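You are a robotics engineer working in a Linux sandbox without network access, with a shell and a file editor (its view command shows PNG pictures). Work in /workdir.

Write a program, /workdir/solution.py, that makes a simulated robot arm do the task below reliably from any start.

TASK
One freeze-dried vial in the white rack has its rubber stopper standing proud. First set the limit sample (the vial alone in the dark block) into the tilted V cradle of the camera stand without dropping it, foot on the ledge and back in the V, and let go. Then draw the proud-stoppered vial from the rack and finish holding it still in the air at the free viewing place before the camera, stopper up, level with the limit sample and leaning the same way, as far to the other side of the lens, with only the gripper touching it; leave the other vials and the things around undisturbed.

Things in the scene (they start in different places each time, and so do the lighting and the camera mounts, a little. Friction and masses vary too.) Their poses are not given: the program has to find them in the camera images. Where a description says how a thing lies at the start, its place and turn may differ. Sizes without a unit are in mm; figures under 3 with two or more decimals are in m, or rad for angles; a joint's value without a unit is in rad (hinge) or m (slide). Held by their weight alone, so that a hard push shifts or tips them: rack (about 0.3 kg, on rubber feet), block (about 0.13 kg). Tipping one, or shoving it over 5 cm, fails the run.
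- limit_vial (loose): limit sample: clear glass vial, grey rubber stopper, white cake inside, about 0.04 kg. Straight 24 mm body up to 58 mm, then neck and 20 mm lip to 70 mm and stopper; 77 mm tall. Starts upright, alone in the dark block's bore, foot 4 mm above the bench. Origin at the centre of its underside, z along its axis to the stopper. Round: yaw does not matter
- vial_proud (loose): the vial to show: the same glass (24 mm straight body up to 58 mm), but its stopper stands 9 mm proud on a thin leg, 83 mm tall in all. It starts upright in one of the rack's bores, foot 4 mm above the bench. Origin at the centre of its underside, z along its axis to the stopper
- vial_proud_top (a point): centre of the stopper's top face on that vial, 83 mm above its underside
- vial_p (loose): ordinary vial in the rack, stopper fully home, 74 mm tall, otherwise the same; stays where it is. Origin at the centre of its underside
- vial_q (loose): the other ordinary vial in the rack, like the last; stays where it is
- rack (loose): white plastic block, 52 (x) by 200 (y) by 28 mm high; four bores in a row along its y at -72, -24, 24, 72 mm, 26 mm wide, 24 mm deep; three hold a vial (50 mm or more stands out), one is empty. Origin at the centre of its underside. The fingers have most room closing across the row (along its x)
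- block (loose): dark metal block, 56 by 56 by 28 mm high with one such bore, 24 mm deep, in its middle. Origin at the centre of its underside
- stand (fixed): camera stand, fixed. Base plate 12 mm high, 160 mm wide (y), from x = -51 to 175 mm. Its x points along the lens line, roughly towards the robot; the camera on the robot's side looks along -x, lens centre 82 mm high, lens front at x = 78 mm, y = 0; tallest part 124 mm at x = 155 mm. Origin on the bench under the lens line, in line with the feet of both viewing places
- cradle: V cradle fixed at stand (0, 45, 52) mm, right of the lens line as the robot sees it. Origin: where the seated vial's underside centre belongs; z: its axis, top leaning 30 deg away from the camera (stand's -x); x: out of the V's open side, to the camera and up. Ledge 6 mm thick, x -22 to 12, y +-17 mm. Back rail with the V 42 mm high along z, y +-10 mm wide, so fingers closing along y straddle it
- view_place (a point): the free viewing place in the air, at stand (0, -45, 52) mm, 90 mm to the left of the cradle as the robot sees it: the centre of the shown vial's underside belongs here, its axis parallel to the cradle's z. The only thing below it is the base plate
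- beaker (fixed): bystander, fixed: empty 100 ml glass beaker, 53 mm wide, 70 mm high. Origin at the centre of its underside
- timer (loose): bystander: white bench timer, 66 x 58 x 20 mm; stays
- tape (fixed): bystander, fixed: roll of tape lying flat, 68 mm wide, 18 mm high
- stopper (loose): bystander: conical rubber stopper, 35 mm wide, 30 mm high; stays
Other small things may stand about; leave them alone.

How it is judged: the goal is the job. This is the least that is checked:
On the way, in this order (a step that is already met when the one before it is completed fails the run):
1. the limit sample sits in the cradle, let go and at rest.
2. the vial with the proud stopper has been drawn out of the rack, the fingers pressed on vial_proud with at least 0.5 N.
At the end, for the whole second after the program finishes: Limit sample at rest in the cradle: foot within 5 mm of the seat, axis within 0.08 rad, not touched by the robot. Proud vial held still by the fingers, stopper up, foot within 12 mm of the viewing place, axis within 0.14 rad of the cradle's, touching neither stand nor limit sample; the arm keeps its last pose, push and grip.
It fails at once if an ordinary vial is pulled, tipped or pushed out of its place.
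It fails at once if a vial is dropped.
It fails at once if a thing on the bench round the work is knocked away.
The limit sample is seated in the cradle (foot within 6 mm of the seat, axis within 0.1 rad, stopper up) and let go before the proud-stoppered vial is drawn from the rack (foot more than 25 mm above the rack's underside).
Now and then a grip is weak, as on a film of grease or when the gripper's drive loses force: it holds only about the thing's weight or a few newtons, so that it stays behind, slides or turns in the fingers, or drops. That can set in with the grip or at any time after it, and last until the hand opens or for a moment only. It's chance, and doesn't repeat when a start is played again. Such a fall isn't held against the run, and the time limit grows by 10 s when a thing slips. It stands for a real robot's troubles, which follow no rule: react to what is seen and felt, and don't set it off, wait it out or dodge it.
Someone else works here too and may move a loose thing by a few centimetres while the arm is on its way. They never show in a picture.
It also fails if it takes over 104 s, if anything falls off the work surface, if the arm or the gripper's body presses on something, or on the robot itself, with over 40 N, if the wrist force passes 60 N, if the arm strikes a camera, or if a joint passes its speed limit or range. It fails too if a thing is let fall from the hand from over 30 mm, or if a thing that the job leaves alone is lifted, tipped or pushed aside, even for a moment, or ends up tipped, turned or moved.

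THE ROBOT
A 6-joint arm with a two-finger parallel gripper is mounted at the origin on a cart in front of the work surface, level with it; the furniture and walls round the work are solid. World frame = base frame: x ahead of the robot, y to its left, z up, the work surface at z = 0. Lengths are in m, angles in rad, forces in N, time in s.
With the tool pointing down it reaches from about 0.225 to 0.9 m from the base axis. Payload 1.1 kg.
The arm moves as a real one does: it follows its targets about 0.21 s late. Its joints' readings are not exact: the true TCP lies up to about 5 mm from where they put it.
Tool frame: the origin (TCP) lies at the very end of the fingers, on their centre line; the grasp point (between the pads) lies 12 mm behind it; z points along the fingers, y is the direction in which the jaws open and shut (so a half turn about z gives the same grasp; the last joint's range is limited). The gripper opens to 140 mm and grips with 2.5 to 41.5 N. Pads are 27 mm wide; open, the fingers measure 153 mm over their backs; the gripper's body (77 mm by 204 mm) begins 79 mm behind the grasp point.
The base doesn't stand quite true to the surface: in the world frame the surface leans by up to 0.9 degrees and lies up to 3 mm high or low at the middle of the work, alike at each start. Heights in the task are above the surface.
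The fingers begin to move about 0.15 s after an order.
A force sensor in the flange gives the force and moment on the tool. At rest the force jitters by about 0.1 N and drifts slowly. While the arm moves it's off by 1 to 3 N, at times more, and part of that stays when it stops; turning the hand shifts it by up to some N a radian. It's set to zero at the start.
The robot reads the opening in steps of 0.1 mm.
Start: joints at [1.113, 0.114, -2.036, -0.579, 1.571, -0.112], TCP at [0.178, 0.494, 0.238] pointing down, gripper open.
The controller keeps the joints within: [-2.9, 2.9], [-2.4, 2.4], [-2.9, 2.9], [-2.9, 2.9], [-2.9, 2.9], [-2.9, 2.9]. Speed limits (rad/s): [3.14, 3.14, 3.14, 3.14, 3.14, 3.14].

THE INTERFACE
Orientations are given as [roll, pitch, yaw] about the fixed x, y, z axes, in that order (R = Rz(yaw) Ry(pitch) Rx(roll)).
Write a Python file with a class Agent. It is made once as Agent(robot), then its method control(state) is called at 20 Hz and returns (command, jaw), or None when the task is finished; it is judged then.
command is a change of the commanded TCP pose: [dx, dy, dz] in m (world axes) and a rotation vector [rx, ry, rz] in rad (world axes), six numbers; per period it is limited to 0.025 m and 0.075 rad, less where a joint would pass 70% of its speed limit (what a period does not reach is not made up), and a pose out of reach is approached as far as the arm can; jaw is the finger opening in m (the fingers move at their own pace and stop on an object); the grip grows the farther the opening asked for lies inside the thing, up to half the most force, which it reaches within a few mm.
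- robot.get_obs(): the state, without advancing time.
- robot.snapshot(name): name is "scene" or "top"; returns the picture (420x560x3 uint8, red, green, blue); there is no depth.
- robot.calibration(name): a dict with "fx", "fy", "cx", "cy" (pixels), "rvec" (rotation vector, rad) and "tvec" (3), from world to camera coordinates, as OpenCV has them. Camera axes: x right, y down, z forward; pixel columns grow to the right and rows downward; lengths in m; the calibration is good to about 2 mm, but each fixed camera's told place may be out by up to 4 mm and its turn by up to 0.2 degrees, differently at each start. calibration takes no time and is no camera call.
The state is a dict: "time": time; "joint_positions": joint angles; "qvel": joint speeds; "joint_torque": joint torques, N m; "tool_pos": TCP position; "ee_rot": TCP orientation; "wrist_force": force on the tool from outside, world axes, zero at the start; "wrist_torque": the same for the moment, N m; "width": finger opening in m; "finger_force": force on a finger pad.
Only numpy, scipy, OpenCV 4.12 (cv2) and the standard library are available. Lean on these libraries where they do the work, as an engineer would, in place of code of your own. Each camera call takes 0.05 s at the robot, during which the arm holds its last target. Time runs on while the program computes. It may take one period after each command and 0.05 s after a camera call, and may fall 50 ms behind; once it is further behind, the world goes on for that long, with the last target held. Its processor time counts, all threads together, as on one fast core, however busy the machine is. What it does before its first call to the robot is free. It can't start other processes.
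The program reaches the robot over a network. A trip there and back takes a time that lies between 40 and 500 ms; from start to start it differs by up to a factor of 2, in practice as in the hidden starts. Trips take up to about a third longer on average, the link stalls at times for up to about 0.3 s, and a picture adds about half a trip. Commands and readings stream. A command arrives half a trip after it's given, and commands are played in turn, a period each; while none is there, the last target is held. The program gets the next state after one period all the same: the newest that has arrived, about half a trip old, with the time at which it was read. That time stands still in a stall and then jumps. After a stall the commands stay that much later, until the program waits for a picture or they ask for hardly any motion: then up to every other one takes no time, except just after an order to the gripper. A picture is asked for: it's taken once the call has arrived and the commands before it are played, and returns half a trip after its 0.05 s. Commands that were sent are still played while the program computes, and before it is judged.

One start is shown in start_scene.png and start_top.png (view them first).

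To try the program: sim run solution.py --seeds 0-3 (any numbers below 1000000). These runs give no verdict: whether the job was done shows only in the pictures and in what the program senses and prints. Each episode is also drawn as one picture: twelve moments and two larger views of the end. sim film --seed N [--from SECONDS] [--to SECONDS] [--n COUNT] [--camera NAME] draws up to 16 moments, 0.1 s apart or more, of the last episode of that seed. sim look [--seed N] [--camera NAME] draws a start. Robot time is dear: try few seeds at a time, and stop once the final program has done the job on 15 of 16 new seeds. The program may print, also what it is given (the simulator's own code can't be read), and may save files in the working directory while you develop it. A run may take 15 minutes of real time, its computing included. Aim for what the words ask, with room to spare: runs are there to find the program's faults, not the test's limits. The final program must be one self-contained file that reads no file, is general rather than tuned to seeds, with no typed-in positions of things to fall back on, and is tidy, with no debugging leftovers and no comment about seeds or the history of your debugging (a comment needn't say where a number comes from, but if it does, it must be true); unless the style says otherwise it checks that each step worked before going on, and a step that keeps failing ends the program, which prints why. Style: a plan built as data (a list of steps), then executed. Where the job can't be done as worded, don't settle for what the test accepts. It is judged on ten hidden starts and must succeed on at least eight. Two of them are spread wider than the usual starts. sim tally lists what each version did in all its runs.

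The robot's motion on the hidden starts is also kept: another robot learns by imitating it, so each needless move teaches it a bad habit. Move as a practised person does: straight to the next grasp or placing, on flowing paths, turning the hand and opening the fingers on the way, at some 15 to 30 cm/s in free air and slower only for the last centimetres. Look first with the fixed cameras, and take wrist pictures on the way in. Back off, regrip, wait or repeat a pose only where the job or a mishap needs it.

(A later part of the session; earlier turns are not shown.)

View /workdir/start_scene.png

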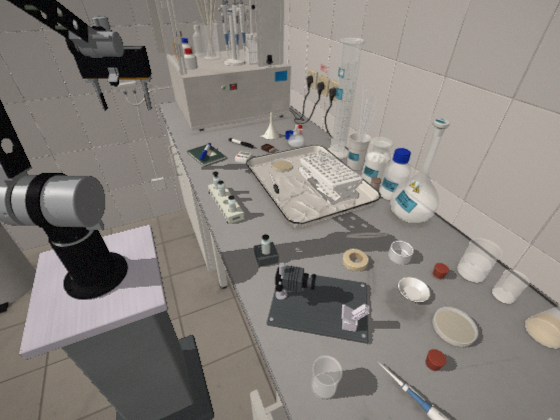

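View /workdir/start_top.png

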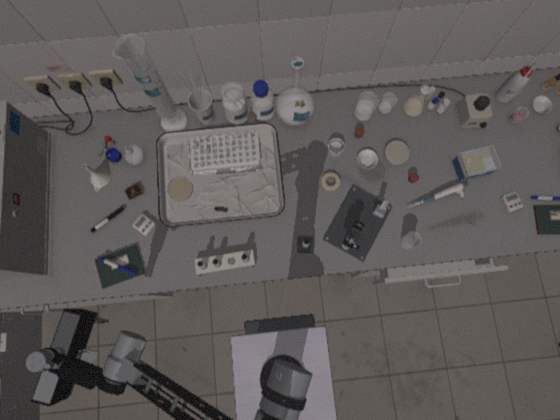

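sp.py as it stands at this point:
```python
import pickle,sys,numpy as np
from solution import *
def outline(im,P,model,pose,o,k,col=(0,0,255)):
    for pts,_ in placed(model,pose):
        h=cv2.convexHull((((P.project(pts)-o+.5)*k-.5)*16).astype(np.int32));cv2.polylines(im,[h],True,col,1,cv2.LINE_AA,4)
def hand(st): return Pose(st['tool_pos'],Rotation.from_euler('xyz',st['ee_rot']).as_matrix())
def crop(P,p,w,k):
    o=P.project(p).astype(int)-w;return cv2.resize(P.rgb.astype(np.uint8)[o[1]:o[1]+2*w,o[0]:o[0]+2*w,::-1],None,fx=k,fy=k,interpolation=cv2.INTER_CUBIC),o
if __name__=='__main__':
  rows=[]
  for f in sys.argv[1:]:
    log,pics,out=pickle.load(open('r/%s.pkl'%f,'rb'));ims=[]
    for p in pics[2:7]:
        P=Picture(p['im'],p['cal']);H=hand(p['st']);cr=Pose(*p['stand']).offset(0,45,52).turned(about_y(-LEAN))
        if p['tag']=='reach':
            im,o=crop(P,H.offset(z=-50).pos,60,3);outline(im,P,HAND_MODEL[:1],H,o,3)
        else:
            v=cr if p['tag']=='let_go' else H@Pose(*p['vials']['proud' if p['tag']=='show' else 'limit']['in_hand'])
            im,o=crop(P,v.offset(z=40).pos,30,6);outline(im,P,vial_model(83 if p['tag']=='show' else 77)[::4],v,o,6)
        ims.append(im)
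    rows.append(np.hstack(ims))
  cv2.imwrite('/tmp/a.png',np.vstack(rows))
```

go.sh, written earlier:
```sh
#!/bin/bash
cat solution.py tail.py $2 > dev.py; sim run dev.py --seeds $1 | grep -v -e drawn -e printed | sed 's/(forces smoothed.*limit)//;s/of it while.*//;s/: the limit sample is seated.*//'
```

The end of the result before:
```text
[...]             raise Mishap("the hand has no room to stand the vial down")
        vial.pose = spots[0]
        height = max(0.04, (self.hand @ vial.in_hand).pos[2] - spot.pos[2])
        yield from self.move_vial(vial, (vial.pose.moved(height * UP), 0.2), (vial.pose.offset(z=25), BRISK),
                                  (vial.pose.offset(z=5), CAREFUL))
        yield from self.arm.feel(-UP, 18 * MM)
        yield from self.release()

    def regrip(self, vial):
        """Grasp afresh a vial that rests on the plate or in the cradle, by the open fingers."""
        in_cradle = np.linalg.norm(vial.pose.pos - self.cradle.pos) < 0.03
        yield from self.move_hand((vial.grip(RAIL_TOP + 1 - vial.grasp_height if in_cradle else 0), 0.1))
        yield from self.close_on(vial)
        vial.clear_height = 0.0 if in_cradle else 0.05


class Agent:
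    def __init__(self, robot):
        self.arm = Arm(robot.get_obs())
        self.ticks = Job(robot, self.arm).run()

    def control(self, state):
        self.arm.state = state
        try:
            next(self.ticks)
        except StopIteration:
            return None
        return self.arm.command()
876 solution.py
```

```bash
cd /workdir; cat > t21.py <<'E'
from sp import *
import glob
from scipy.optimize import least_squares
np.set_printoptions(precision=2,suppress=True,linewidth=200)
Q=[];P=[];Z=[]
for f in sorted(glob.glob('r[456]/*.pkl'))+sorted(glob.glob('r/*.pkl')):
    log,pics,out=pickle.load(open(f,'rb'))
    q=np.array([l[1]['joint_positions'] for l in log]);Q+=list(q[::20]);P+=[l[1]['tool_pos'] for l in log[::20]];Z+=[hand(l[1]).rot[:,2] for l in log[::20]]
    S=Pose(*pics[2]['stand'])
    s=f'{f} r {np.linalg.norm(S.pos[:2]):.3f} q3max {q[:,2].max():.2f}'
    if f.startswith('r/'):
        a,b=Picture(pics[1]['im'],pics[1]['cal']),Picture(pics[-1]['im'],pics[-1]['cal']);v=pics[2]['vials']
        for k,n in(('limit',1),('proud',6)):
            m=v[k]['holder_model'][:n]+[(p,None) for p,_ in v[k]['holder_model'][n:]];H=Pose(*v[k]['holder'])
            s+=f' {k} {(b.slide(m,H,3).pose.pos-a.slide(m,H,3).pose.pos)[:2]/MM}'
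        g=[np.array([l[1]['wrist_force'] for l in log[i-8:i+8]]) for i in range(1,len(log)) if log[i][1]['finger_force']>1>log[i-1][1]['finger_force'] and log[i-4][1]['width']>.03]
        s+=' closeF '+str([np.round(np.abs(x-x[0]).max(0)[:2].max(),1).item() for x in g])
        print(s)
    elif q[:,2].max()>-.8: print(s)
Q,P,Z=map(np.array,(Q,P,Z))
def wr(x):
    W=P-x[0]*Z;r=np.hypot(W[:,0],W[:,1]);return r,W[:,2]
def res(x):
    r,z=wr(x);return np.hypot(r-x[4],z-x[1])-np.sqrt(x[2]**2+x[3]**2+2*x[2]*x[3]*np.cos(Q[:,2]+x[5]))
o=least_squares(res,[.25,.2,.4,.4,.1,0],loss='soft_l1',f_scale=.003);print(np.round(o.x,3).tolist(),np.abs(o.fun).mean())
E
python3 t21.py
```

```text
r/02050.pkl r 0.597 q3max -1.39 limit [-1.37 -0.42] proud [-2.49  0.22] closeF [0.6, 2.0, 2.2]
r/02700.pkl r 0.674 q3max -1.03 limit [0.16 0.41] proud [0.15 0.16] closeF [0.8, 1.1]
r/07979.pkl r 0.608 q3max -1.31 limit [-1.49 -4.61] proud [0.09 0.3 ] closeF [0.9, 0.6]
r/09673.pkl r 0.635 q3max -1.22 limit [-0.31 -0.39] proud [-0.05  0.06] closeF [0.7, 0.6]
r/13809.pkl r 0.631 q3max -1.24 limit [-0.47  0.43] proud [ 0.28 -0.04] closeF [0.5]
r/45751.pkl r 0.602 q3max -1.35 limit [11.41 -2.78] proud [0.23 0.3 ] closeF [0.7, 0.5, 1.6]
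r/46969.pkl r 0.654 q3max -1.15 limit [-0.57  0.71] proud [0.   0.01] closeF [0.4, 1.0]
r/69968.pkl r 0.678 q3max -1.00 limit [-0.06  0.72] proud [0.13 0.04] closeF [0.8, 0.6]
r/70905.pkl r 0.697 q3max -0.89 limit [ 4.12 -2.95] proud [ 0.1  -0.09] closeF [1.5, 1.0]
r/83374.pkl r 0.636 q3max -1.20 limit [0.89 0.39] proud [-0.45 -0.29] closeF [0.3, 0.9]
[0.289, 0.275, 0.479, 0.38, 0.091, 0.122] 0.0024584327389277284
```

```bash
cd /workdir && cat -n solution.py | sed -n 1,460p
```

```bash
cd /workdir && cat -n solution.py | sed -n 460,880p
```

```bash
cd /workdir && cat go.sh tail.py inj.py; sim tally | tail -30
```

```text
     1	"""Seat the limit sample in the cradle, then show the proud-stoppered vial beside it.
     2	
     3	Things are found by drawing simple models of them through the camera calibration and correlating
     4	the drawings with the pictures. The hand and the held vial are found in the same way, which cancels
     5	most of the camera and joint errors; the last millimetres in the cradle are done by touch.
     6	The job is the list PLAN; REMEDIES says what to do when a step's check fails.
     7	"""
     8	import copy
     9	from collections import Counter, namedtuple
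    10	from dataclasses import dataclass
    11	
    12	import cv2
    13	import numpy as np
    14	from scipy.spatial.transform import Rotation
    15	
    16	cv2.setNumThreads(1)
    17	
    18	# ------------------------------------------------------------------------------------------ plan
    19	
    20	Step = namedtuple("Step", "action vial", defaults=[None])
    21	Remedy = namedtuple("Remedy", "actions resume_at")
    22	
    23	PLAN = [
    24	    Step("survey"),
    25	    Step("reach", "limit"),
    26	    Step("grasp", "limit"),
    27	    Step("carry", "limit"),
    28	    Step("inspect", "limit"),
    29	    Step("seat", "limit"),
    30	    Step("let_go", "limit"),
    31	    Step("reach", "proud"),
    32	    Step("grasp", "proud"),
    33	    Step("carry", "proud"),
    34	    Step("present", "proud"),
    35	]
    36	
    37	# What to do with the vial concerned, and at which of its steps the plan then goes on.
    38	# A mishap that names no remedy has its step repeated.
    39	REMEDIES = {
    40	    "empty": Remedy(["back_off"], "reach"),
    41	    "unmoved": Remedy([], "reach"),
    42	    "missing": Remedy(["search", "pick_up", "set_down", "regrip"], "carry"),
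    43	    "shifted": Remedy([], "carry"),
    44	    "loose": Remedy(["set_down", "regrip"], "carry"),
    45	    "askew": Remedy(["regrip"], "carry"),
    46	}
    47	MOST_TRIES = 4
    48	
    49	
    50	class Mishap(Exception):
    51	    """A step did not work."""
    52	
    53	    def __init__(self, reason, remedy=None):
    54	        super().__init__(reason)
    55	        self.remedy = remedy
    56	
    57	
    58	# -------------------------------------------------------------------------------------- geometry
    59	
    60	MM = 1e-3
    61	UP = np.array([0.0, 0.0, 1.0])
    62	
    63	
    64	def about_y(angle):
    65	    return Rotation.from_rotvec([0, angle, 0]).as_matrix()
    66	
    67	
    68	def about_z(angle):
    69	    return Rotation.from_rotvec([0, 0, angle]).as_matrix()
    70	
    71	
    72	def azimuth(vector):
    73	    return np.arctan2(vector[1], vector[0])
    74	
    75	
    76	def unit(vector):
    77	    return vector / np.linalg.norm(vector)
    78	
    79	
    80	class Pose(namedtuple("Pose", "pos rot")):
    81	    """A rigid placement; a @ b is b, given in a's frame."""
    82	
    83	    def __matmul__(self, other):
    84	        return Pose(self.apply(other.pos), self.rot @ other.rot)
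    85	
    86	    def apply(self, points):
    87	        return points @ self.rot.T + self.pos
    88	
    89	    def inverse(self):
    90	        return Pose(-self.pos @ self.rot, self.rot.T)
    91	
    92	    def moved(self, shift):
    93	        """Shifted along the world's axes, in m."""
    94	        return Pose(self.pos + shift, self.rot)
    95	
    96	    def offset(self, x=0.0, y=0.0, z=0.0):
    97	        """Shifted along its own axes, in mm."""
    98	        return Pose(self.apply(MM * np.array([x, y, z])), self.rot)
    99	
   100	    def turned(self, rot):
   101	        return Pose(self.pos, self.rot @ rot)
   102	
   103	    def swung(self, angle, pivot):
   104	        """Turned about its y at the height pivot, in mm, on its own z."""
   105	        return self.offset(z=pivot).turned(about_y(angle)).offset(z=-pivot)
   106	
   107	    def deviation(self, other):
   108	        """The other pose's place in this frame, in mm, and its turn about this frame's y."""
   109	        pos, rot = self.inverse() @ other
   110	        return pos / MM, np.arctan2(rot[0, 2], rot[2, 2])
   111	
   112	
   113	WORLD = Pose(np.zeros(3), np.eye(3))
   114	
   115	
   116	def on_bench(pose):
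   117	    """The pose put at the height of the work surface, whose slight lean was measured beforehand."""
   118	    x, y, _ = pose.pos
   119	    return Pose(np.array([x, y, -0.001 - 0.007 * y]), pose.rot)
   120	
   121	
   122	# ---------------------------------------------------------------------------------------- models
   123	# A model is a list of convex parts (corner points, shade), drawn in order. Sizes are in mm. Shades
   124	# are brightnesses relative to the bench; a part whose shade is None is left out of the comparison.
   125	# A vial's frame has z along its axis and y in the direction in which the fingers close on it.
   126	
   127	BORES = (-72, -24, 24, 72)
   128	ORDINARY, LIMIT, PROUD = 74, 77, 83
   129	SHOULDER = 58
   130	PLATE_TOP, RAIL_TOP = 12, 42
   131	LEAN = np.radians(30)
   132	
   133	
   134	def box(xs, ys, zs):
   135	    return MM * np.array([(x, y, z) for x in xs for y in ys for z in zs], float)
   136	
   137	
   138	def cylinder(radius, zs, y=0.0):
   139	    angles = np.linspace(0, 2 * np.pi, 16, endpoint=False)
   140	    ring = np.c_[radius * np.cos(angles), y + radius * np.sin(angles)]
   141	    return MM * np.vstack([np.c_[ring, np.full(len(ring), z)] for z in zs])
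   142	
   143	
   144	def placed(model, pose):
   145	    return [(pose.apply(points), shade) for points, shade in model]
   146	
   147	
   148	def middle(model, pose):
   149	    return pose.apply(np.mean([points.mean(0) for points, shade in model if shade is not None], 0))
   150	
   151	
   152	def bore(y=0):
   153	    """A standing vial's pose in its holder's frame, for fingers closing along the holder's x."""
   154	    return Pose(MM * np.array([0, y, 4]), about_z(-np.pi / 2))
   155	
   156	
   157	def vial_model(height, lowest=0):
   158	    return [(cylinder(12, (lowest, 56)), 0.85),
   159	            (cylinder(11.5, (57, 60)), 1.15),
   160	            (cylinder(9.5, (62, 70)), 1.05),
   161	            (cylinder(6.5, (69, height - 3)), 0.25),
   162	            (cylinder(9.5, (height - 3.5, height)), 0.25)]
   163	
   164	
   165	def row_model(heights, lowest):
   166	    """The vials in the rack, far end (+y) first; a height of 0 is the empty bore."""
   167	    return [part for y, height in zip(BORES[::-1], heights[::-1]) if height
   168	            for part in placed(vial_model(height, lowest), bore(y))]
   169	
   170	
   171	def rack_model(heights):
   172	    body = [(box((-26, 26), (-100, 100), (0, 28)), 0.9), (box((-26, 26), (-100, 100), (28,)), 1.5)]
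   173	    holes = [(cylinder(13, (28,), y), 1.1) for y in BORES]
   174	    return body + holes + row_model(heights, 24)
   175	
   176	
   177	BLOCK_MODEL = [(cylinder(31, (0, 28)), 0.4)] + placed(vial_model(LIMIT, 24), bore())
   178	STAND_MODEL = [(box((-51, 175), (-80, 80), (0, PLATE_TOP)), 0.45),
   179	               (box((78, 170), (-22, 22), (60, 110)), 0.3),
   180	               (box((-20, 12), (28, 62), (PLATE_TOP, 52)), 1.1),
   181	               (box((-36, -12), (35, 55), (50, 85)), 1.1)]
   182	SCREWS = box((-40.5, 164.5), (-68.3, 68.3), (0,))
   183	SCREW_MODEL = [(cylinder(4.5, (12.5,)), 2.5)]
   184	GLASS_MODEL = [(cylinder(11.5, (0, 60)), 2.0), (cylinder(9.5, (60, 70)), 2.0)]
   185	HAND_BODY = [(box((-19, 19), (-101, 101), (-194, -110)), 0.2), (box((-16, 16), (-98, 98), (-194,)), 1.0)]
   186	HAND_FROM_SIDE = HAND_BODY + [(cylinder(42, (-194, -270)), None), (box((-60, -19), (-17, 17), (-140, -90)), None)]
   187	HAND_FROM_TOP = HAND_BODY + [(box((-30, 30), (-38, 38), (-230, -80)), None),
   188	                             (box((-30, -19), (0, 130), (-180, -80)), None)]
   189	FAR_PAD_MODEL = [(box((-13.5, 13.5), (-12,), (-45, 0)), 0.2)]
   190	NEAR_FINGER_MODEL = [(box((-16, 16), (12, 19), (-91, 1.5)), None)]
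   191	
   192	
   193	# -------------------------------------------------------------------------------------- pictures
   194	
   195	Match = namedtuple("Match", "score pose")
   196	Views = namedtuple("Views", "top scene")
   197	
   198	
   199	def best(options):
   200	    return max(options, key=lambda option: option[0])
   201	
   202	
   203	def summit(values):
   204	    """Place (-1 to 1) and height of the top of the parabola through three values."""
   205	    a, b, c = values
   206	    bend = a - 2 * b + c
   207	    x = np.clip((a - c) / (2 * bend), -1, 1) if bend < 0 else np.sign(c - a)
   208	    return x, b + x * (c - a) / 2 + bend * x * x / 2
   209	
   210	
   211	def peak(scores):
   212	    """Height of a score map's top, and its shift from the map's centre to a fraction of a pixel."""
   213	    u, v = np.add(cv2.minMaxLoc(scores[1:-1, 1:-1])[3], 1)
   214	    (du, across), (dv, down) = summit(scores[v, u - 1:u + 2]), summit(scores[v - 1:v + 2, u])
   215	    return across + down - scores[v, u], np.array([u + du, v + dv]) - len(scores) // 2
   216	
   217	
   218	class Picture:
   219	    """One camera picture with its calibration. Models are compared with its layer `tone`."""
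   220	
   221	    OVERSAMPLING = 4
   222	
   223	    def __init__(self, rgb, calibration):
   224	        self.rgb = rgb.astype(np.float32)
   225	        self.log_rgb = np.log(self.rgb + 10)
   226	        self.tone = self.log_rgb[..., 1].copy()
   227	        self.view = Pose(np.asarray(calibration["tvec"], float),
   228	                         Rotation.from_rotvec(calibration["rvec"]).as_matrix())
   229	        self.focal = np.array([calibration["fx"], calibration["fy"]])
   230	        self.centre = np.array([calibration["cx"], calibration["cy"]])
   231	
   232	    @property
   233	    def eye(self):
   234	        return self.view.inverse().pos
   235	
   236	    def glass_since(self, before, brightness_weight):
   237	        """Where the picture has got greener or brighter, as a vial makes it and a shadow doesn't."""
   238	        gain = self.log_rgb - before.log_rgb
   239	        lit = np.clip((np.minimum(self.rgb, before.rgb)[..., 1] - 25) / 35, 0, 1)
   240	        greener, brighter = lit * (gain @ np.float32([-0.7, 1, -0.3])), np.maximum(gain[..., 1], 0)
   241	        glass = copy.copy(self)
   242	        glass.tone = cv2.GaussianBlur(np.clip(12 * greener + brightness_weight * brighter, -0.5, 1.2), (3, 3), 0.6)
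   243	        return glass
   244	
   245	    def project(self, points):
   246	        seen = self.view.apply(points)
   247	        return seen[..., :2] / seen[..., 2:] * self.focal + self.centre
   248	
   249	    def displacement(self, point, pixels, normal=UP):
   250	        """The shift of a point, at right angles to normal, that moves its image by pixels."""
   251	        ray = np.r_[(self.project(point) + pixels - self.centre) / self.focal, 1] @ self.view.rot
   252	        return self.eye + ray * ((point - self.eye) @ normal) / (ray @ normal) - point
   253	
   254	    def draw(self, model, pose, margin):
   255	        """A model's expected tones, the pixels to compare, and the drawing's corner in the picture."""
   256	        k = self.OVERSAMPLING
   257	        outlines = [(self.project(points), shade) for points, shade in placed(model, pose)]
   258	        extent = np.vstack([outline for outline, shade in outlines if shade is not None])
   259	        corner = np.floor(extent.min(0)).astype(int) - margin - 1
   260	        size = np.ceil(extent.max(0)).astype(int) + margin + 2 - corner
   261	        shades = np.ones(size[::-1] * k, np.float32)
   262	        kinds = np.zeros(shades.shape, np.uint8)  # 0 background, 1 drawn, 2 left out
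   263	        for outline, shade in outlines:
   264	            hull = cv2.convexHull(np.round(((outline - corner + 0.5) * k - 0.5) * 16).astype(np.int32))
   265	            cv2.fillConvexPoly(kinds, hull, 2 if shade is None else 1, shift=4)
   266	            if shade is not None:
   267	                cv2.fillConvexPoly(shades, hull, shade, shift=4)
   268	        near = cv2.distanceTransform(np.uint8(kinds != 1), cv2.DIST_L2, 3) <= k * margin
   269	        shades, mask = (cv2.resize(layer, tuple(size), interpolation=cv2.INTER_AREA)
   270	                        for layer in (shades, np.float32(near & (kinds != 2))))
   271	        return np.log(cv2.GaussianBlur(shades, (3, 3), 0.55) + 0.07), np.float32(mask > 0.6), corner
   272	
   273	    def correlate(self, model, pose, reach, margin):
   274	        """A model's correlation with the picture at every shift up to reach pixels."""
   275	        tones, mask, corner = self.draw(model, pose, margin)
   276	        size = np.array(tones.shape[::-1]) + 2 * np.asarray(reach)
   277	        window = cv2.getRectSubPix(self.tone, tuple(size), tuple(corner - reach + (size - 1) / 2))
   278	        scores = cv2.matchTemplate(window, tones, cv2.TM_CCOEFF_NORMED, mask=mask)
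   279	        return np.where(np.abs(scores) <= 1, scores, 0)
   280	
   281	    def slide(self, model, pose, reach, margin=2, normal=UP):
   282	        """The best match of a model shifted by up to reach pixels in the plane with this normal."""
   283	        score, pixels = peak(self.correlate(model, pose, reach + 1, margin))
   284	        return Match(score, pose.moved(self.displacement(middle(model, pose), pixels, normal)))
   285	
   286	    def fit(self, model, pose, reach, yaw_steps=(0.04, 0.02)):
   287	        """The best match of a model shifted and turned a little on the bench."""
   288	        for step in yaw_steps:
   289	            tries = [self.slide(model, pose.turned(about_z(k * step)), reach) for k in (-1, 0, 1)]
   290	            turn = about_z(step * summit([match.score for match in tries])[0])
   291	            pose, reach = Pose(best(tries).pose.pos, pose.rot @ turn), 2
   292	        return self.slide(model, pose, reach)
   293	
   294	    def search(self, model, poses, reach, count):
   295	        """The best distinct matches of a model drawn at several poses and shifted far."""
   296	        found = []
   297	        for pose in poses:
   298	            scores = self.correlate(model, pose, reach, 3)
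   299	            for _ in range(count):
   300	                _, score, _, place = cv2.minMaxLoc(scores)
   301	                cv2.circle(scores, place, 6, -1, -1)
   302	                shift = self.displacement(middle(model, pose), np.subtract(place, reach))
   303	                found.append(Match(score, pose.moved(shift)))
   304	        kept = []
   305	        for match in sorted(found, key=lambda match: -match.score):
   306	            if all(np.linalg.norm(match.pose.pos - other.pose.pos) > 0.025 for other in kept):
   307	                kept.append(match)
   308	        return kept[:count]
   309	
   310	
   311	# -------------------------------------------------------------------------------- finding things
   312	
   313	WORK_MIDDLE = np.array([0.55, 0.0, 0.0])  # the searched part of the bench: its middle...
   314	WORK_REACH = (190, 90)                    # ...and half its extent in the top picture, in pixels
   315	SWING_BIAS = 0.04                         # by which a vial half hidden by a finger seems to lean more, rad
   316	
   317	
   318	def find_on_bench(views, name, model, yaws):
   319	    """Search the top picture, and keep the candidate that both cameras agree on best."""
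   320	    poses = [Pose(WORK_MIDDLE, about_z(yaw)) for yaw in yaws]
   321	    matches = []
   322	    for candidate in views.top.search(model, poses, WORK_REACH, 4):
   323	        above = views.top.fit(model, on_bench(candidate.pose), 4, (0.08, 0.04) if len(poses) > 1 else ())
   324	        aside = views.scene.slide(model, above.pose, 5)
   325	        matches.append(Match((above.score + aside.score) / 2, aside.pose))
   326	    if best(matches).score < 0.45:
   327	        raise Mishap(f"the {name} is not to be seen")
   328	    return best(matches).pose
   329	
   330	
   331	def find_screws(picture, stand, reach):
   332	    return [picture.slide(SCREW_MODEL, stand.offset(*screw / MM), reach, margin=1) for screw in SCREWS]
   333	
   334	
   335	def find_stand(views):
   336	    """The stand's pose, from the screws in the corners of its plate."""
   337	    rough = find_on_bench(views, "stand", STAND_MODEL, np.pi + np.arange(-1.3, 1.0, 0.15))
   338	    matches = find_screws(views.scene, rough, 2)
   339	    scores = np.array([match.score for match in matches])
   340	    clear = scores >= min(0.8, np.sort(scores)[-2])
   341	    own, seen = SCREWS[clear], np.array([match.pose.pos for match in matches])[clear]
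   342	    plane = np.array([1, 1j, 0])
   343	    rot = about_z(np.angle(np.vdot((own - own.mean(0)) @ plane, (seen - seen.mean(0)) @ plane)))
   344	    return Pose(seen.mean(0) - rot @ own.mean(0), rot)
   345	
   346	
   347	def find_top_camera_error(top, stand):
   348	    """How far from where the scene camera sees the stand the top camera sees it."""
   349	    rough = top.slide(STAND_MODEL, stand, 5).pose
   350	    seen = [match.pose.pos for match in find_screws(top, rough, 2)]
   351	    return np.median(seen - stand.apply(SCREWS), axis=0)
   352	
   353	
   354	def find_rack(views):
   355	    """The rack's pose and the height of the vial in each bore."""
   356	    top, scene = views
   357	    rough = find_on_bench(views, "rack", rack_model([LIMIT] * 4), np.arange(-1.5, 1.6, 0.15))
   358	    options = []
   359	    for empty in range(4):
   360	        heights = [0 if k == empty else LIMIT for k in range(4)]
   361	        for bores_off in (-1, 0, 1):
   362	            guess = rough.offset(y=48 * bores_off)
   363	            above, aside = top.slide(rack_model(heights), guess, 4), scene.slide(rack_model(heights), guess, 3)
   364	            options.append((above.score + aside.score, aside.pose, heights))
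   365	    _, pose, heights = best(options)
   366	    pose = scene.fit(rack_model(heights), pose, 2).pose
   367	    rows = [[PROUD if k == proud else ORDINARY if heights[k] else 0 for k in range(4)]
   368	            for proud in np.flatnonzero(heights)]
   369	    ranking = sorted((scene.slide(row_model(row, 50), pose, 2, margin=1).score, row) for row in rows)
   370	    if ranking[-1][0] - ranking[-2][0] < 0.02:
   371	        raise Mishap("no stopper stands out as the proud one")
   372	    return pose, ranking[-1][1]
   373	
   374	
   375	def measure_vial(views, before, height, expected, hand=None):
   376	    """The pose of a vial over the stand, which may have shifted, slid down or swung about its y.
   377	
   378	    Before is a view without the vial, and hand the pose of the hand that holds it, if any. Its
   379	    outline and head from the side and its shoulder from above are scored on one grid of poses.
   380	    """
   381	    top, scene = views
   382	    glass = scene.glass_since(before.scene, 0.7 if hand else 0.0)  # the cradle is as bright as a vial
   383	    behind, in_front = (placed(model, hand) if hand else [] for model in (FAR_PAD_MODEL, NEAR_FINGER_MODEL))
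   384	    head = [(cylinder(12, (0, 56)), None)] + vial_model(height, 50)
   385	    shoulder = [(cylinder(11, (40, 56)), 1.7), (cylinder(11, (57, 62)), 2.3), (cylinder(9, (70, height)), 0.7)]
   386	    shifts = box(np.arange(-14, 15), np.arange(-8, 9), np.arange(-4, 5))
   387	    off_centre = 0.003 * (shifts[:, 1] / MM) ** 2 if hand else 0  # the fingers centre a held vial
   388	    swings, reach = np.arange(-0.6, 0.61, 0.1), 14
   389	
   390	    def attempt(slid, swing):
   391	        unswung = expected.offset(z=-slid)
   392	        pose, anchor = unswung.swung(swing, SHOULDER), unswung.offset(z=SHOULDER)
   393	        cues = [(0.5, glass, placed(GLASS_MODEL, pose) + in_front, 4),
   394	                (0.25, scene, behind + placed(head, pose) + in_front, 0 if hand else 1),
   395	                (0.25, top, placed(shoulder, pose), 1)]
   396	        scores = -off_centre
   397	        for weight, picture, model, margin in cues:
   398	            pixels = np.float32(picture.project(anchor.apply(shifts)) - picture.project(anchor.pos) + reach)
   399	            correlation = picture.correlate(model, WORLD, reach, margin)
   400	            scores = scores + weight * cv2.remap(correlation, pixels[None], None, cv2.INTER_CUBIC)[0]
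   401	        return Match(scores.max(), pose.moved(expected.rot @ shifts[scores.argmax()]))
   402	
   403	    slides = (-6, 3, 12, 21) if hand else (0,)
   404	    table = np.array([[attempt(slid, swing).score for slid in slides] for swing in swings])
   405	    k = table.max(1)[1:-1].argmax() + 1
   406	    swing = swings[k] + 0.1 * summit(table.max(1)[k - 1:k + 2])[0]
   407	    score, pose = best([attempt(slid, swing) for slid in slides])
   408	    return Match(score, pose.swung(SWING_BIAS, 25) if hand else pose)
   409	
   410	
   411	def find_fallen_vial(views, before, height, stand, taken):
   412	    """A vial lying or standing where the scene has changed, away from the points in taken."""
   413	    top, scene = views
   414	    glass = scene.glass_since(before.scene, 2.0)
   415	    model = [(GLASS_MODEL[0][0], 1.2)] + vial_model(height)[1:]
   416	
   417	    def attempt(point, rot, reach):
   418	        x, y, _ = stand.inverse().apply(point) / MM
   419	        floor = PLATE_TOP if -51 < x < 175 and abs(y) < 80 else 0
   420	        centre = on_bench(Pose(point, rot)).moved((floor + max(12, rot[2, 2] * height / 2)) * MM * UP)
   421	        pose = centre.offset(z=-height / 2)
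   422	        score, pixels = peak(scene.correlate(model, pose, reach, 2) + glass.correlate(GLASS_MODEL, pose, reach, 3))
   423	        pose = pose.moved(scene.displacement(centre.pos, pixels))
   424	        return Match((score + top.slide(model, pose, 3).score) / 3, pose)
   425	
   426	    _, _, stats, centres = cv2.connectedComponentsWithStats(np.uint8(cv2.blur(glass.tone, (5, 5)) > 0.4))
   427	    origin, matches = WORK_MIDDLE + 12 * MM * UP, []
   428	    for centre in centres[1:][stats[1:, cv2.CC_STAT_AREA] > 15]:
   429	        point = origin + scene.displacement(origin, centre - scene.project(origin))
   430	        if point[0] > 0.3 and np.linalg.norm(point) < 0.85:
   431	            turns = [about_z(yaw) @ about_y(-np.pi / 2) for yaw in np.arange(0, 6.2, 0.26)]
   432	            matches += [attempt(point, rot, 12) for rot in turns + [about_z(azimuth(-point))]]
   433	    matches = [match for match in matches if match.score > 0.55
   434	               and all(np.linalg.norm(match.pose.pos - point) > 0.02 for point in taken)]
   435	    if not matches:
   436	        raise Mishap("the vial is nowhere to be seen")
   437	    pose = best(matches).pose
   438	    if pose.rot[2, 2] > 0.5:
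   439	        return pose
   440	    point = pose.offset(z=height / 2).pos
   441	    return best([attempt(point, about_z(yaw) @ pose.rot, 3) for yaw in np.arange(-0.2, 0.21, 0.05)]).pose
   442	
   443	
   444	# ------------------------------------------------------------------------------------------- arm
   445	
   446	PERIOD = 0.05
   447	FAST, BRISK, CAREFUL, FEELING = 0.27, 0.15, 0.08, 0.005  # m/s
   448	TURN_RATE = 1.0                                          # rad/s
   449	TOUCH = 1.0                                              # N
   450	
   451	
   452	class Arm:
   453	    """The commanded pose and jaw, and generators that move them on by one period per yield."""
   454	
   455	    def __init__(self, state):
   456	        self.state = state
   457	        self.target = self.sent = self.pose
   458	        self.jaw = state["width"]
   459	
   460	    @property
```

```text
   460	    @property
   461	    def pose(self):
   462	        return Pose(np.array(self.state["tool_pos"]),
   463	                    Rotation.from_euler("xyz", self.state["ee_rot"]).as_matrix())
   464	
   465	    def update(self, state):
   466	        """Take in a reading made at rest; if the arm could not reach its target, adopt where it is."""
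   467	        self.state = state
   468	        if np.abs(state["qvel"]).max() < 0.01 and np.linalg.norm(self.pose.pos - self.sent.pos) > 5 * MM:
   469	            self.target = self.sent = self.pose
   470	
   471	    def command(self):
   472	        """This period's change of the commanded pose, and the jaw order."""
   473	        before, self.sent = self.sent, self.target
   474	        turn = Rotation.from_matrix(self.sent.rot @ before.rot.T).as_rotvec()
   475	        return np.r_[self.sent.pos - before.pos, turn], float(self.jaw)
   476	
   477	    def hold(self, seconds):
   478	        for _ in range(round(seconds / PERIOD)):
   479	            yield
   480	
   481	    def wait_until(self, condition, timeout):
   482	        for _ in range(round(timeout / PERIOD)):
   483	            if condition():
   484	                return
   485	            yield
   486	
   487	    def move_jaw(self, opening, speed):
   488	        count = int(np.ceil(abs(opening - self.jaw) / (speed * PERIOD)))
   489	        for jaw in np.linspace(self.jaw, opening, count + 1)[1:]:
   490	            self.jaw = jaw
   491	            yield
   492	
   493	    def glide(self, *legs):
   494	        """Flow through (pose, speed) legs, with rounded corners and a soft start and stop."""
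   495	        here, times = self.target, [0.0]
   496	        knots = [np.r_[here.pos, Rotation.from_matrix(here.rot).as_quat()]]
   497	        for pose, speed in legs:
   498	            quaternion = Rotation.from_matrix(pose.rot).as_quat()
   499	            knots.append(np.r_[pose.pos, quaternion if quaternion @ knots[-1][3:] > 0 else -quaternion])
   500	            turn = Rotation.from_matrix(pose.rot @ here.rot.T).magnitude()
   501	            times.append(times[-1] + max(np.linalg.norm(pose.pos - here.pos) / speed, turn / TURN_RATE, 1e-3))
   502	            here = pose
   503	        window = np.hanning(11)[1:-1]
   504	        lead = (len(window) - 1) * PERIOD
   505	        clock = np.arange(PERIOD - lead, times[-1] + lead + PERIOD, PERIOD)
   506	        path = [np.convolve(np.interp(clock, times, values), window / window.sum(), "valid")
   507	                for values in np.transpose(knots)]
   508	        for point in np.transpose(path):
   509	            self.target = Pose(point[:3], Rotation.from_quat(point[3:]).as_matrix())
   510	            yield
   511	
   512	    def feel(self, direction, travel):
   513	        """Creep along direction until the force against it rises, and ease back to that place.
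   514	
   515	        Returns whether anything was touched within the travel. The force sensor drifts, so its zero
   516	        is taken on the way. The readings come late: they count only once they show the creeping,
   517	        and the target is never let run far ahead of them.
   518	        """
   519	        start, aim, touched = self.target, 0.0, False
   520	        forces = []
   521	        for _ in range(round((travel / FEELING + 1.0) / PERIOD)):
   522	            reached = (self.pose.pos - start.pos) @ direction
   523	            if reached > 0.3 * MM:
   524	                forces.append(-np.dot(self.state["wrist_force"], direction))
   525	                touched = np.mean(forces[-2:]) - np.median(forces) > TOUCH
   526	                if touched:
   527	                    break
   528	            aim = max(aim, min(aim + FEELING * PERIOD, reached + 4.5 * MM, travel))
   529	            self.target = start.moved(aim * direction)
   530	            yield
   531	        for eased in np.linspace(aim, min(aim, reached + 0.8 * MM), 4)[1:]:
   532	            self.target = start.moved(eased * direction)
   533	            yield
   534	        return touched
   535	
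   536	
   537	# ------------------------------------------------------------------------------------------- job
   538	
   539	OPEN, AJAR, SHUT = 0.064, 0.048, 0.012  # jaw orders, m
   540	BODY_WIDTH, NECK_WIDTH = 0.022, 0.015   # least openings on a vial's body and on its head, m
   541	FIRM = 6.0                              # least pad force of a sound grip, N
   542	HOVER = 100                             # fingertips above a vial's foot for the close look, mm
   543	FACING = np.diag([-1.0, 1.0, -1.0])     # from a vial's frame to a hand pointing down its axis
   544	FOOT_FIRST = 0.06                       # tilt that brings the foot into the V before the top, rad
   545	SLANTS = np.radians([55, 65])           # between the fingers and the axis of a vial picked up lying
   546	
   547	
   548	def hand_over(point, height):
   549	    """The hand over a point, pointing down, its last joint in the middle of its range."""
   550	    return Pose(np.r_[point[:2], height], about_z(azimuth(-point)) @ FACING)
   551	
   552	
   553	@dataclass
   554	class Vial:
   555	    height: int                # mm
   556	    grasp_height: int          # fingertips above the foot, mm
   557	    clear_height: float        # foot height that clears what stands round it, m
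   558	    holder: Pose               # the rack or block it starts in
   559	    holder_model: list
   560	    bore: Pose                 # its place in the holder's frame
   561	    goal: Pose                 # where it is carried to
   562	    pose: Pose = None          # where it rests while it is not held
   563	    in_hand: Pose = None       # its pose in the tool frame while it is held
   564	    by_head: bool = False      # it has slid so far that the fingers hold only its lip or stopper
   565	    slips: int = 0             # times it was seen to have moved in the present grip
   566	
   567	    def grip(self, lift=0):
   568	        """The hand's pose for grasping it along its axis, or lift mm short of that."""
   569	        return self.pose.offset(z=self.grasp_height + lift).turned(FACING)
   570	
   571	
   572	class Job:
   573	    """The plan's actions. Poses of things are as the scene camera sees them."""
   574	
   575	    def __init__(self, robot, arm):
   576	        self.robot, self.arm = robot, arm
   577	        self.home = arm.target
   578	        self.vials = {}
   579	        self.start_views = self.stand = self.cradle = self.view_place = None
   580	        self.top_error = np.zeros(3)  # where the top camera sees a point, less where the scene camera does
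   581	        self.skew = np.zeros(3)       # where the scene camera sees the hand, less where the joints put it
   582	        self.skew_at_stand = None     # the same, as last measured over the stand
   583	
   584	    def run(self):
   585	        todo, failures = list(PLAN), Counter()
   586	        while todo:
   587	            step = todo.pop(0)
   588	            try:
   589	                yield from getattr(self, step.action)(self.vials.get(step.vial))
   590	            except Mishap as mishap:
   591	                failures[step] += 1
   592	                print(f"{self.arm.state['time']:.1f} s, {step.action} {step.vial or ''}: {mishap}")
   593	                if failures[step] == MOST_TRIES:
   594	                    print(f"Giving up: {step.action} has failed {MOST_TRIES} times.")
   595	                    return
   596	                if mishap.remedy is None:
   597	                    todo.insert(0, step)
   598	                else:
   599	                    actions, resume_at = REMEDIES[mishap.remedy]
   600	                    todo = [Step(action, step.vial) for action in actions]
   601	                    todo += PLAN[PLAN.index(Step(resume_at, step.vial)):]
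   602	        print("Done: the limit sample is seated and the proud-stoppered vial is shown.")
   603	
   604	    # Looking and handling
   605	
   606	    def look(self, camera):
   607	        picture = Picture(self.robot.snapshot(camera), self.robot.calibration(camera))
   608	        if camera == "top":
   609	            picture.view = picture.view @ WORLD.moved(self.top_error)
   610	        self.arm.update(self.robot.get_obs())
   611	        return picture
   612	
   613	    def look_with_both(self):
   614	        return Views(self.look("top"), self.look("scene"))
   615	
   616	    def move_hand(self, *legs):
   617	        return self.arm.glide(*[(pose.moved(-self.skew), speed) for pose, speed in legs])
   618	
   619	    def move_vial(self, vial, *legs):
   620	        for _ in self.move_hand(*[(pose @ vial.in_hand.inverse(), speed) for pose, speed in legs]):
   621	            yield
   622	            self.check_grip(vial)
   623	
   624	    @property
   625	    def hand(self):
   626	        """Where the hand has been sent."""
   627	        return self.arm.target.moved(self.skew)
   628	
   629	    def check_grip(self, vial):
   630	        width = self.arm.state["width"]
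   631	        if width < NECK_WIDTH:
   632	            raise Mishap("the fingers are empty", "empty")
   633	        if width < BODY_WIDTH and not vial.by_head:
   634	            vial.by_head = True
   635	            vial.in_hand = Pose(vial.in_hand.offset(z=-SHOULDER - 6).pos * [1, 1, 0] + (SHOULDER + 6) * MM * UP,
   636	                                vial.in_hand.rot)
   637	            raise Mishap("the vial has slid down to its neck", "shifted")
   638	
   639	    def close_on(self, vial):
   640	        """Close the fingers, afresh if they press too weakly, and note how the vial lies in them."""
   641	        arm = self.arm
   642	        for _ in range(MOST_TRIES):
   643	            yield from arm.move_jaw(SHUT, 0.12)
   644	            yield from arm.wait_until(lambda: arm.state["finger_force"] > FIRM, 1.2)
   645	            if arm.state["finger_force"] > FIRM or arm.state["width"] < NECK_WIDTH:
   646	                break
   647	            yield from arm.move_jaw(AJAR, 0.15)
   648	            yield from arm.hold(0.3)
   649	        if not BODY_WIDTH < arm.state["width"] < 0.027 or arm.state["finger_force"] <= FIRM:
   650	            raise Mishap("the fingers have not closed firmly on the vial's body", "empty")
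   651	        vial.in_hand, vial.by_head, vial.slips = self.hand.inverse() @ vial.pose, False, 0
   652	
   653	    def release(self):
   654	        yield from self.arm.move_jaw(0.03, 0.08)
   655	        yield from self.arm.move_jaw(AJAR, 0.15)
   656	        yield from self.arm.hold(0.1)
   657	
   658	    @staticmethod
   659	    def find_in_holder(scene, vial):
   660	        """Follow the holder, in case it has been moved; whether the vial's head shows above its bore."""
   661	        is_round = vial.holder_model is BLOCK_MODEL
   662	        poses = [vial.holder.turned(about_z(turn)) for turn in ([0.0] if is_round else np.arange(-0.5, 0.51, 0.1))]
   663	        rough = scene.search(vial.holder_model, poses, 25, 1)[0]
   664	        holder = scene.fit(vial.holder_model, on_bench(rough.pose), 2, () if is_round else (0.04, 0.02))
   665	        head = scene.slide(vial_model(vial.height, 50), holder.pose @ vial.bore, 1, margin=1)
   666	        moved = np.linalg.norm(holder.pose.pos - vial.holder.pos) > 10 * MM
   667	        if head.score < 0.66 or moved and holder.score < 0.6:
   668	            return False
   669	        vial.holder, vial.pose = holder.pose, head.pose
   670	        return True
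   671	
   672	    # Steps of the plan
   673	
   674	    def survey(self, _):
   675	        """Find the stand, the block and the rack, and tell which vial has the proud stopper."""
   676	        yield
   677	        self.top_error = np.zeros(3)
   678	        views = self.start_views = self.look_with_both()
   679	        self.stand = find_stand(views)
   680	        self.cradle = self.stand.offset(0, 45, 52).turned(about_y(-LEAN))
   681	        self.view_place = self.cradle.offset(y=-90)
   682	        block = find_on_bench(views, "block", BLOCK_MODEL, [0.0])
   683	        block = block.turned(about_z(azimuth(block.pos - views.scene.eye) - np.pi / 2))
   684	        rack, heights = find_rack(views)
   685	        self.top_error = find_top_camera_error(views.top, self.stand)
   686	        self.vials = {
   687	            "limit": Vial(LIMIT, 39, 0.07, block, BLOCK_MODEL, bore(),
   688	                          self.cradle.offset(12, 0, 22).turned(about_y(FOOT_FIRST))),
   689	            "proud": Vial(PROUD, 32, 0.115, rack, rack_model(heights), bore(BORES[heights.index(PROUD)]),
   690	                          self.view_place),
   691	        }
   692	
   693	    def reach(self, vial):
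   694	        """Bring the fingers over the vial, and look at the hand and the vial together."""
   695	        self.arm.jaw = OPEN
   696	        vial.pose = vial.holder @ vial.bore
   697	        hover = vial.grip(HOVER - vial.grasp_height)
   698	        way_back = (self.hand.pos - hover.pos) * [1, 1, 0]
   699	        approach = hover.moved(min(1, np.linalg.norm(way_back) / 0.1) * (0.04 * unit(way_back + 1e-9) + 0.02 * UP))
   700	        yield from self.move_hand((approach, FAST), (hover, BRISK))
   701	        yield from self.arm.hold(0.2)
   702	        scene = self.look("scene")
   703	        hand = self.arm.pose
   704	        seen = scene.slide(HAND_FROM_SIDE, hand, 5, normal=UP + 0.5 * unit(scene.eye - hand.pos))
   705	        if seen.score > 0.55:
   706	            self.skew = seen.pose.pos - hand.pos
   707	        if not self.find_in_holder(scene, vial):
   708	            raise Mishap("the vial is not seen in its bore", "missing")
   709	
   710	    def grasp(self, vial):
   711	        yield from self.move_hand((vial.grip(HOVER - 5 - vial.grasp_height), BRISK), (vial.grip(), 0.12))
   712	        yield from self.close_on(vial)
   713	
   714	    def carry(self, vial):
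   715	        """Draw the vial straight up, and bring it to its goal from the left, behind the lens."""
   716	        if self.skew_at_stand is not None:
   717	            self.skew = self.skew_at_stand
   718	        start = self.hand @ vial.in_hand
   719	        legs = []
   720	        rise = vial.clear_height - start.pos[2]
   721	        if rise > 0:
   722	            legs += [(start.moved(min(rise, 0.03) * UP), CAREFUL), (start.moved(rise * UP), 0.2)]
   723	        if abs(vial.goal.deviation(start)[0][1]) > 50:
   724	            legs.append((vial.goal.offset(14, -55, 22), FAST))
   725	        yield from self.move_vial(vial, *legs, (vial.goal, 0.12))
   726	
   727	    def inspect(self, vial):
   728	        """See where the held vial really is, and correct the hand's and the grip's poses by that."""
   729	        yield from self.arm.hold(0.15)
   730	        views = self.look_with_both()
   731	        self.check_grip(vial)
   732	        above = views.top.slide(HAND_FROM_TOP, self.arm.pose.moved(self.skew), 4)
   733	        if above.score > 0.7:
   734	            self.skew = above.pose.pos - self.arm.pose.pos
   735	        hand = self.arm.pose.moved(self.skew)
   736	        expected = hand @ vial.in_hand
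   737	        score, seen = measure_vial(views, self.start_views, vial.height, expected, hand)
   738	        if score < 0.5:
   739	            raise Mishap("the held vial cannot be made out")
   740	        (_, aside, along), swing = expected.deviation(seen)
   741	        if abs(swing) < 0.08:
   742	            seen = seen.swung(-swing, 25)
   743	        self.skew = self.skew_at_stand = self.skew + aside * MM * expected.rot[:, 1]
   744	        hand = self.arm.pose.moved(self.skew)
   745	        vial.in_hand = hand.inverse() @ seen
   746	        vial.slips += abs(swing) > 0.12 or abs(along) > 8
   747	        by_tips = seen.deviation(hand)[0][2] > SHOULDER - 8
   748	        if by_tips or abs(swing) > 0.3 or vial.slips > 1 or self.arm.state["finger_force"] < FIRM:
   749	            raise Mishap("the vial is loose in the fingers", "loose")
   750	        return seen
   751	
   752	    def seat(self, vial):
   753	        """Feel the vial into the V and down on to the ledge; not far, as a weak grip gives way unfelt."""
   754	        outward, _, upward = self.cradle.rot.T
   755	        tips = vial.in_hand.inverse().pos[2] / MM
   756	        gap = max(4, RAIL_TOP + 2 - tips)  # so that the vial meets the rail and the pads pass over it
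   757	        yield from self.move_vial(vial, (self.cradle.offset(4, 0, gap).turned(about_y(FOOT_FIRST)), 0.05))
   758	        in_v = yield from self.arm.feel(-outward, 8 * MM)
   759	        on_ledge = yield from self.arm.feel(-upward, (gap + 7) * MM)
   760	        self.check_grip(vial)
   761	        if not (in_v or on_ledge):
   762	            raise Mishap("the cradle is not felt", "shifted")
   763	
   764	    def let_go(self, vial):
   765	        """Open, withdraw along the vial's axis, and see that it sits in the seat."""
   766	        yield from self.release()
   767	        yield from self.move_hand((self.hand.offset(z=-65), BRISK))
   768	        score, vial.pose = measure_vial(self.look_with_both(), self.start_views, vial.height, self.cradle)
   769	        if score < 0.5:
   770	            raise Mishap("the vial is not in the cradle", "missing")
   771	        place, swing = self.cradle.deviation(vial.pose.offset(z=RAIL_TOP))
   772	        off = np.linalg.norm(place[:2])
   773	        if off > 4.5 or abs(swing) > 0.08:
   774	            raise Mishap(f"the vial sits {off:.0f} mm and {swing:.2f} rad off", "askew")
   775	
   776	    def present(self, vial):
   777	        """Trim the hand's pose until the vial is seen at the viewing place."""
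   778	        for _ in range(MOST_TRIES):
   779	            slips = vial.slips
   780	            place, swing = vial.goal.deviation((yield from self.inspect(vial)))
   781	            if np.linalg.norm(place) < 6 and abs(swing) < 0.08 and vial.slips == slips:
   782	                return
   783	            yield from self.move_vial(vial, (vial.goal, 0.05))
   784	        raise Mishap("the vial does not stay at the viewing place", "loose")
   785	
   786	    # Steps of the remedies
   787	
   788	    def back_off(self, vial):
   789	        """Open and rise, and see whether the vial has stayed in its bore."""
   790	        yield from self.release()
   791	        yield from self.move_hand((self.hand.moved(max(0.0, 0.13 - self.hand.pos[2]) * UP), BRISK))
   792	        yield from self.arm.hold(0.2)
   793	        if not self.find_in_holder(self.look("scene"), vial):
   794	            raise Mishap("the vial is not seen in its bore", "missing")
   795	
   796	    def search(self, vial):
   797	        """Go back to the start pose, where the first pictures show what has changed, and look."""
   798	        if np.linalg.norm(self.arm.target.pos - self.home.pos) > MM:
   799	            self.arm.jaw = 0.14
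   800	            yield from self.arm.glide((hand_over(self.hand.pos, 0.2), FAST), (self.home, FAST))
   801	        yield from self.arm.hold(0.5)
   802	        views = self.look_with_both()
   803	        if self.find_in_holder(views.scene, vial):
   804	            raise Mishap("the vial is in its bore after all", "unmoved")
   805	        limit, proud = self.vials["limit"], self.vials["proud"]
   806	        taken = [(proud.holder @ bore(y)).pos for y in BORES] + ([limit.pose.pos] if vial is proud else [])
   807	        vial.pose = find_fallen_vial(views, self.start_views, vial.height, self.stand, taken)
   808	
   809	    def has_room(self, hand):
   810	        """Whether the hand is within reach there, and clear of the stand and the rack's vials."""
   811	        fingers = box((-14, 14), (-32, 32), (0, -30, -60))
   812	        outline = np.vstack([fingers, box(np.linspace(-50, 19, 4), np.linspace(-102, 102, 11), (-100, -150))])
   813	        rack = self.vials["proud"].holder
   814	        obstacles = [(self.stand, box((70, 185), (-35, 35), (0, 130))),
   815	                     (self.stand, box((-55, 15), (25, 65), (0, 128))),
   816	                     (rack, box((-26, 26), (-100, 100), (0, 30))),
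   817	                     (rack, box((-16, 16), (-88, 88), (0, 84)))]
   818	        for frame, corners in obstacles:
   819	            points = (frame.inverse() @ hand).apply(outline)
   820	            if np.any(np.all((points > corners.min(0)) & (points < corners.max(0)), axis=1)):
   821	                return False
   822	        return 0.27 < np.linalg.norm(hand.offset(z=-250).pos[:2]) < 0.87
   823	
   824	    def pick_up(self, vial):
   825	        """Take a vial from the bench; a lying one at a slant, so that it can be stood up again."""
   826	        grips = [vial.grip()]
   827	        if vial.pose.rot[2, 2] < 0.5:
   828	            heading = azimuth(vial.pose.rot[:, 2] @ about_z(azimuth(vial.pose.pos)))
   829	            within_range = about_z(np.clip(heading, -2.6, 2.6) - heading)
   830	            vial.pose = Pose(vial.pose.offset(z=45).pos, within_range @ vial.pose.rot).offset(z=-45)
   831	            grips = [vial.pose.offset(x=3.5 - 12 + 13.5 * np.cos(slant), z=40).turned(about_y(slant) @ FACING)
   832	                     for slant in SLANTS]
   833	        grip = next(filter(self.has_room, grips), None)
   834	        if grip is None:
   835	            raise Mishap("the hand has no room where the vial lies", "missing")
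   836	        self.arm.jaw = AJAR
   837	        yield from self.move_hand((hand_over((grip.pos + self.hand.pos) / 2, 0.2), FAST),
   838	                                  (grip.moved(0.14 * UP), FAST), (grip.moved(0.025 * UP), BRISK), (grip, 0.05))
   839	        yield from self.close_on(vial)
   840	        raised = hand_over(grip.pos, 0.17) @ vial.in_hand
   841	        yield from self.move_vial(vial, (vial.pose.moved(0.12 * UP), BRISK), (raised, FAST))
   842	
   843	    def set_down(self, vial):
   844	        """Stand the vial on the plate below the viewing place, the hand leaning where it has room."""
   845	        spot = self.stand.offset(-5, -45, PLATE_TOP)
   846	        spots = [pose for pose in (spot, spot.turned(about_z(-np.pi / 2)))
   847	                 if self.has_room(pose @ vial.in_hand.inverse())]
   848	        if not spots:
   849	            raise Mishap("the hand has no room to stand the vial down")
   850	        vial.pose = spots[0]
   851	        height = max(0.04, (self.hand @ vial.in_hand).pos[2] - spot.pos[2])
   852	        yield from self.move_vial(vial, (vial.pose.moved(height * UP), 0.2), (vial.pose.offset(z=25), BRISK),
   853	                                  (vial.pose.offset(z=5), CAREFUL))
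   854	        yield from self.arm.feel(-UP, 18 * MM)
   855	        yield from self.release()
   856	
   857	    def regrip(self, vial):
   858	        """Grasp afresh a vial that rests on the plate or in the cradle, by the open fingers."""
   859	        in_cradle = np.linalg.norm(vial.pose.pos - self.cradle.pos) < 0.03
   860	        yield from self.move_hand((vial.grip(RAIL_TOP + 1 - vial.grasp_height if in_cradle else 0), 0.1))
   861	        yield from self.close_on(vial)
   862	        vial.clear_height = 0.0 if in_cradle else 0.05
   863	
   864	
   865	class Agent:
   866	    def __init__(self, robot):
   867	        self.arm = Arm(robot.get_obs())
   868	        self.ticks = Job(robot, self.arm).run()
   869	
   870	    def control(self, state):
   871	        self.arm.state = state
   872	        try:
   873	            next(self.ticks)
   874	        except StopIteration:
   875	            return None
   876	        return self.arm.command()
```

```text
#!/bin/bash
cat solution.py tail.py $2 > dev.py; sim run dev.py --seeds $1 | grep -v -e drawn -e printed | sed 's/(forces smoothed.*limit)//;s/of it while.*//;s/: the limit sample is seated.*//'

import pickle, os, sys, time, io, builtins
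np.set_printoptions(precision=1,suppress=True)
_Agent=Agent; _out=[]
def print(*a):
    _out.append(' '.join(map(str,a))); builtins.print(*a)
class _R:
    def __init__(s,r): s.r=r; s.pics=[]; s.tag=''
    def get_obs(s): return s.r.get_obs()
    def calibration(s,n): return s.r.calibration(n)
    def snapshot(s,n):
        im=s.r.snapshot(n); j=sys._getframe(1).f_locals.get('self')
        f=sys._getframe(2).f_code.co_name
        if f=='look_with_both': f=sys._getframe(3).f_code.co_name
        s.pics.append(dict(tag=f,cam=n,im=im,cal=s.r.calibration(n),st=s.r.get_obs(),skew=j.skew.copy(),te=j.top_error,stand=j.stand and tuple(j.stand),
             vials={k:{a:(tuple(b) if isinstance(b,Pose) else b) for a,b in vars(v).items()} for k,v in j.vials.items()})); return im
_mv=measure_vial
def measure_vial(v,b,h,e,hand=None):
    m=_mv(v,b,h,e,hand); p,a=e.deviation(m.pose); L=sys._getframe(1).f_locals
    if hand: print(' held %.2f %.2f'%(m.score,L['above'].score),p,'%.2f'%a,'vs goal',L['vial'].goal.deviation(m.pose)[0],'F%.0f'%L['self'].arm.state['finger_force'])
    else: print(' SEATED %.2f'%m.score,p,'%.2f'%a)
    return m
_f=Arm.feel
def _feel(s,d,t):
    p=s.target.pos; r=yield from _f(s,d,t); print(' feel',r,'%.1f'%((s.target.pos-p)@d/MM)); return r
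Arm.feel=_feel
_h=Job.find_in_holder
def _fh(s,sc,v):
    p=v.holder; r=_h(sc,v); d=(v.holder.pos-p.pos)/MM
    if np.linalg.norm(d)>4: print(' holder MOVED',d,'%.2f'%azimuth(p.rot.T@v.holder.rot[:,0]))
    return r
Job.find_in_holder=_fh
class Agent(_Agent):
    def __init__(s,r):
        s.R=_R(r); s.log=[]; super().__init__(s.R)
    def control(s,st):
        c=super().control(st)
        g=s.ticks.gi_yieldfrom
        s.log.append((g.gi_code.co_name if g else '',st,tuple(s.arm.target),s.arm.jaw))
        if c is None or len(s.log)%100==0:
            key='%05d'%(int(abs(s.R.calibration('scene')['tvec'][0])*1e7)%100000)
            if c is None: builtins.print('key',key)
            if c is None or len(s.log)>300: pickle.dump((s.log,s.R.pics,_out),open('/workdir/r/%s.pkl'%key,'wb'))
        return c

_c=Job.carry
FAULT=dict(__F__)
def _carry(self,vial):
    name='limit' if vial.height==77 else 'proud'
    k=int(abs(self.start_views.scene.eye[0])*1e6)
    done=self.__dict__.setdefault('done',set())
    f=FAULT.get(name) if name not in done else None
    done.add(name)
    if f: t0,n,jaw=f[k%len(f)]; print('INJECT',name,t0,n,jaw)
    for i,_ in enumerate(_c(self,vial)):
        if f: self.arm.jaw=jaw if t0<=i<t0+n else SHUT
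        yield
_carry.__code__=_carry.__code__.replace(co_name='carry')
Job.carry=_carry
versions 1-8: 53 runs
version 9, dev.py: 8 runs, on seeds 18-25; peak wrist force 11 N, highest fall 0 mm, largest shift of a thing to be left alone 1 mm
version 10, dev.py: 5 runs, on seeds 26-30; peak wrist force 85 N, highest fall 78 mm, largest shift of a thing to be left alone 4 mm
version 11, dev.py: 1 runs, on seeds 27; peak wrist force 10 N, highest fall 1 mm, largest shift of a thing to be left alone 0 mm
version 12, dev.py: 1 runs, on seeds 28; peak wrist force 7 N, highest fall 80 mm, largest shift of a thing to be left alone 1 mm
version 13, dev.py: 2 runs, on seeds 31-32; peak wrist force 8 N, highest fall 60 mm, largest shift of a thing to be left alone 0 mm
version 14, dev.py: 2 runs, on seeds 33-34; peak wrist force 9 N, highest fall 62 mm, largest shift of a thing to be left alone 0 mm
version 15, dev.py: 2 runs, on seeds 33-34; peak wrist force 14 N, highest fall 72 mm, largest shift of a thing to be left alone 0 mm
version 16, dev.py: 1 runs, on seeds 35; peak wrist force 6 N, highest fall 49 mm, largest shift of a thing to be left alone 0 mm
version 17, dev.py: 2 runs, on seeds 27-28; peak wrist force 8 N, highest fall 75 mm, largest shift of a thing to be left alone 0 mm
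version 18, dev.py: 4 runs, on seeds 36-39; peak wrist force 10 N, highest fall 6 mm, largest shift of a thing to be left alone 0 mm
version 19, dev.py: 8 runs, on seeds 40-47; peak wrist force 12 N, highest fall 0 mm, largest shift of a thing to be left alone 1 mm
version 20, dev.py: 10 runs, on seeds 36,38,48-55; peak wrist force 8 N, highest fall 0 mm, largest shift of a thing to be left alone 3 mm
The program as it stands hasn't run.
```

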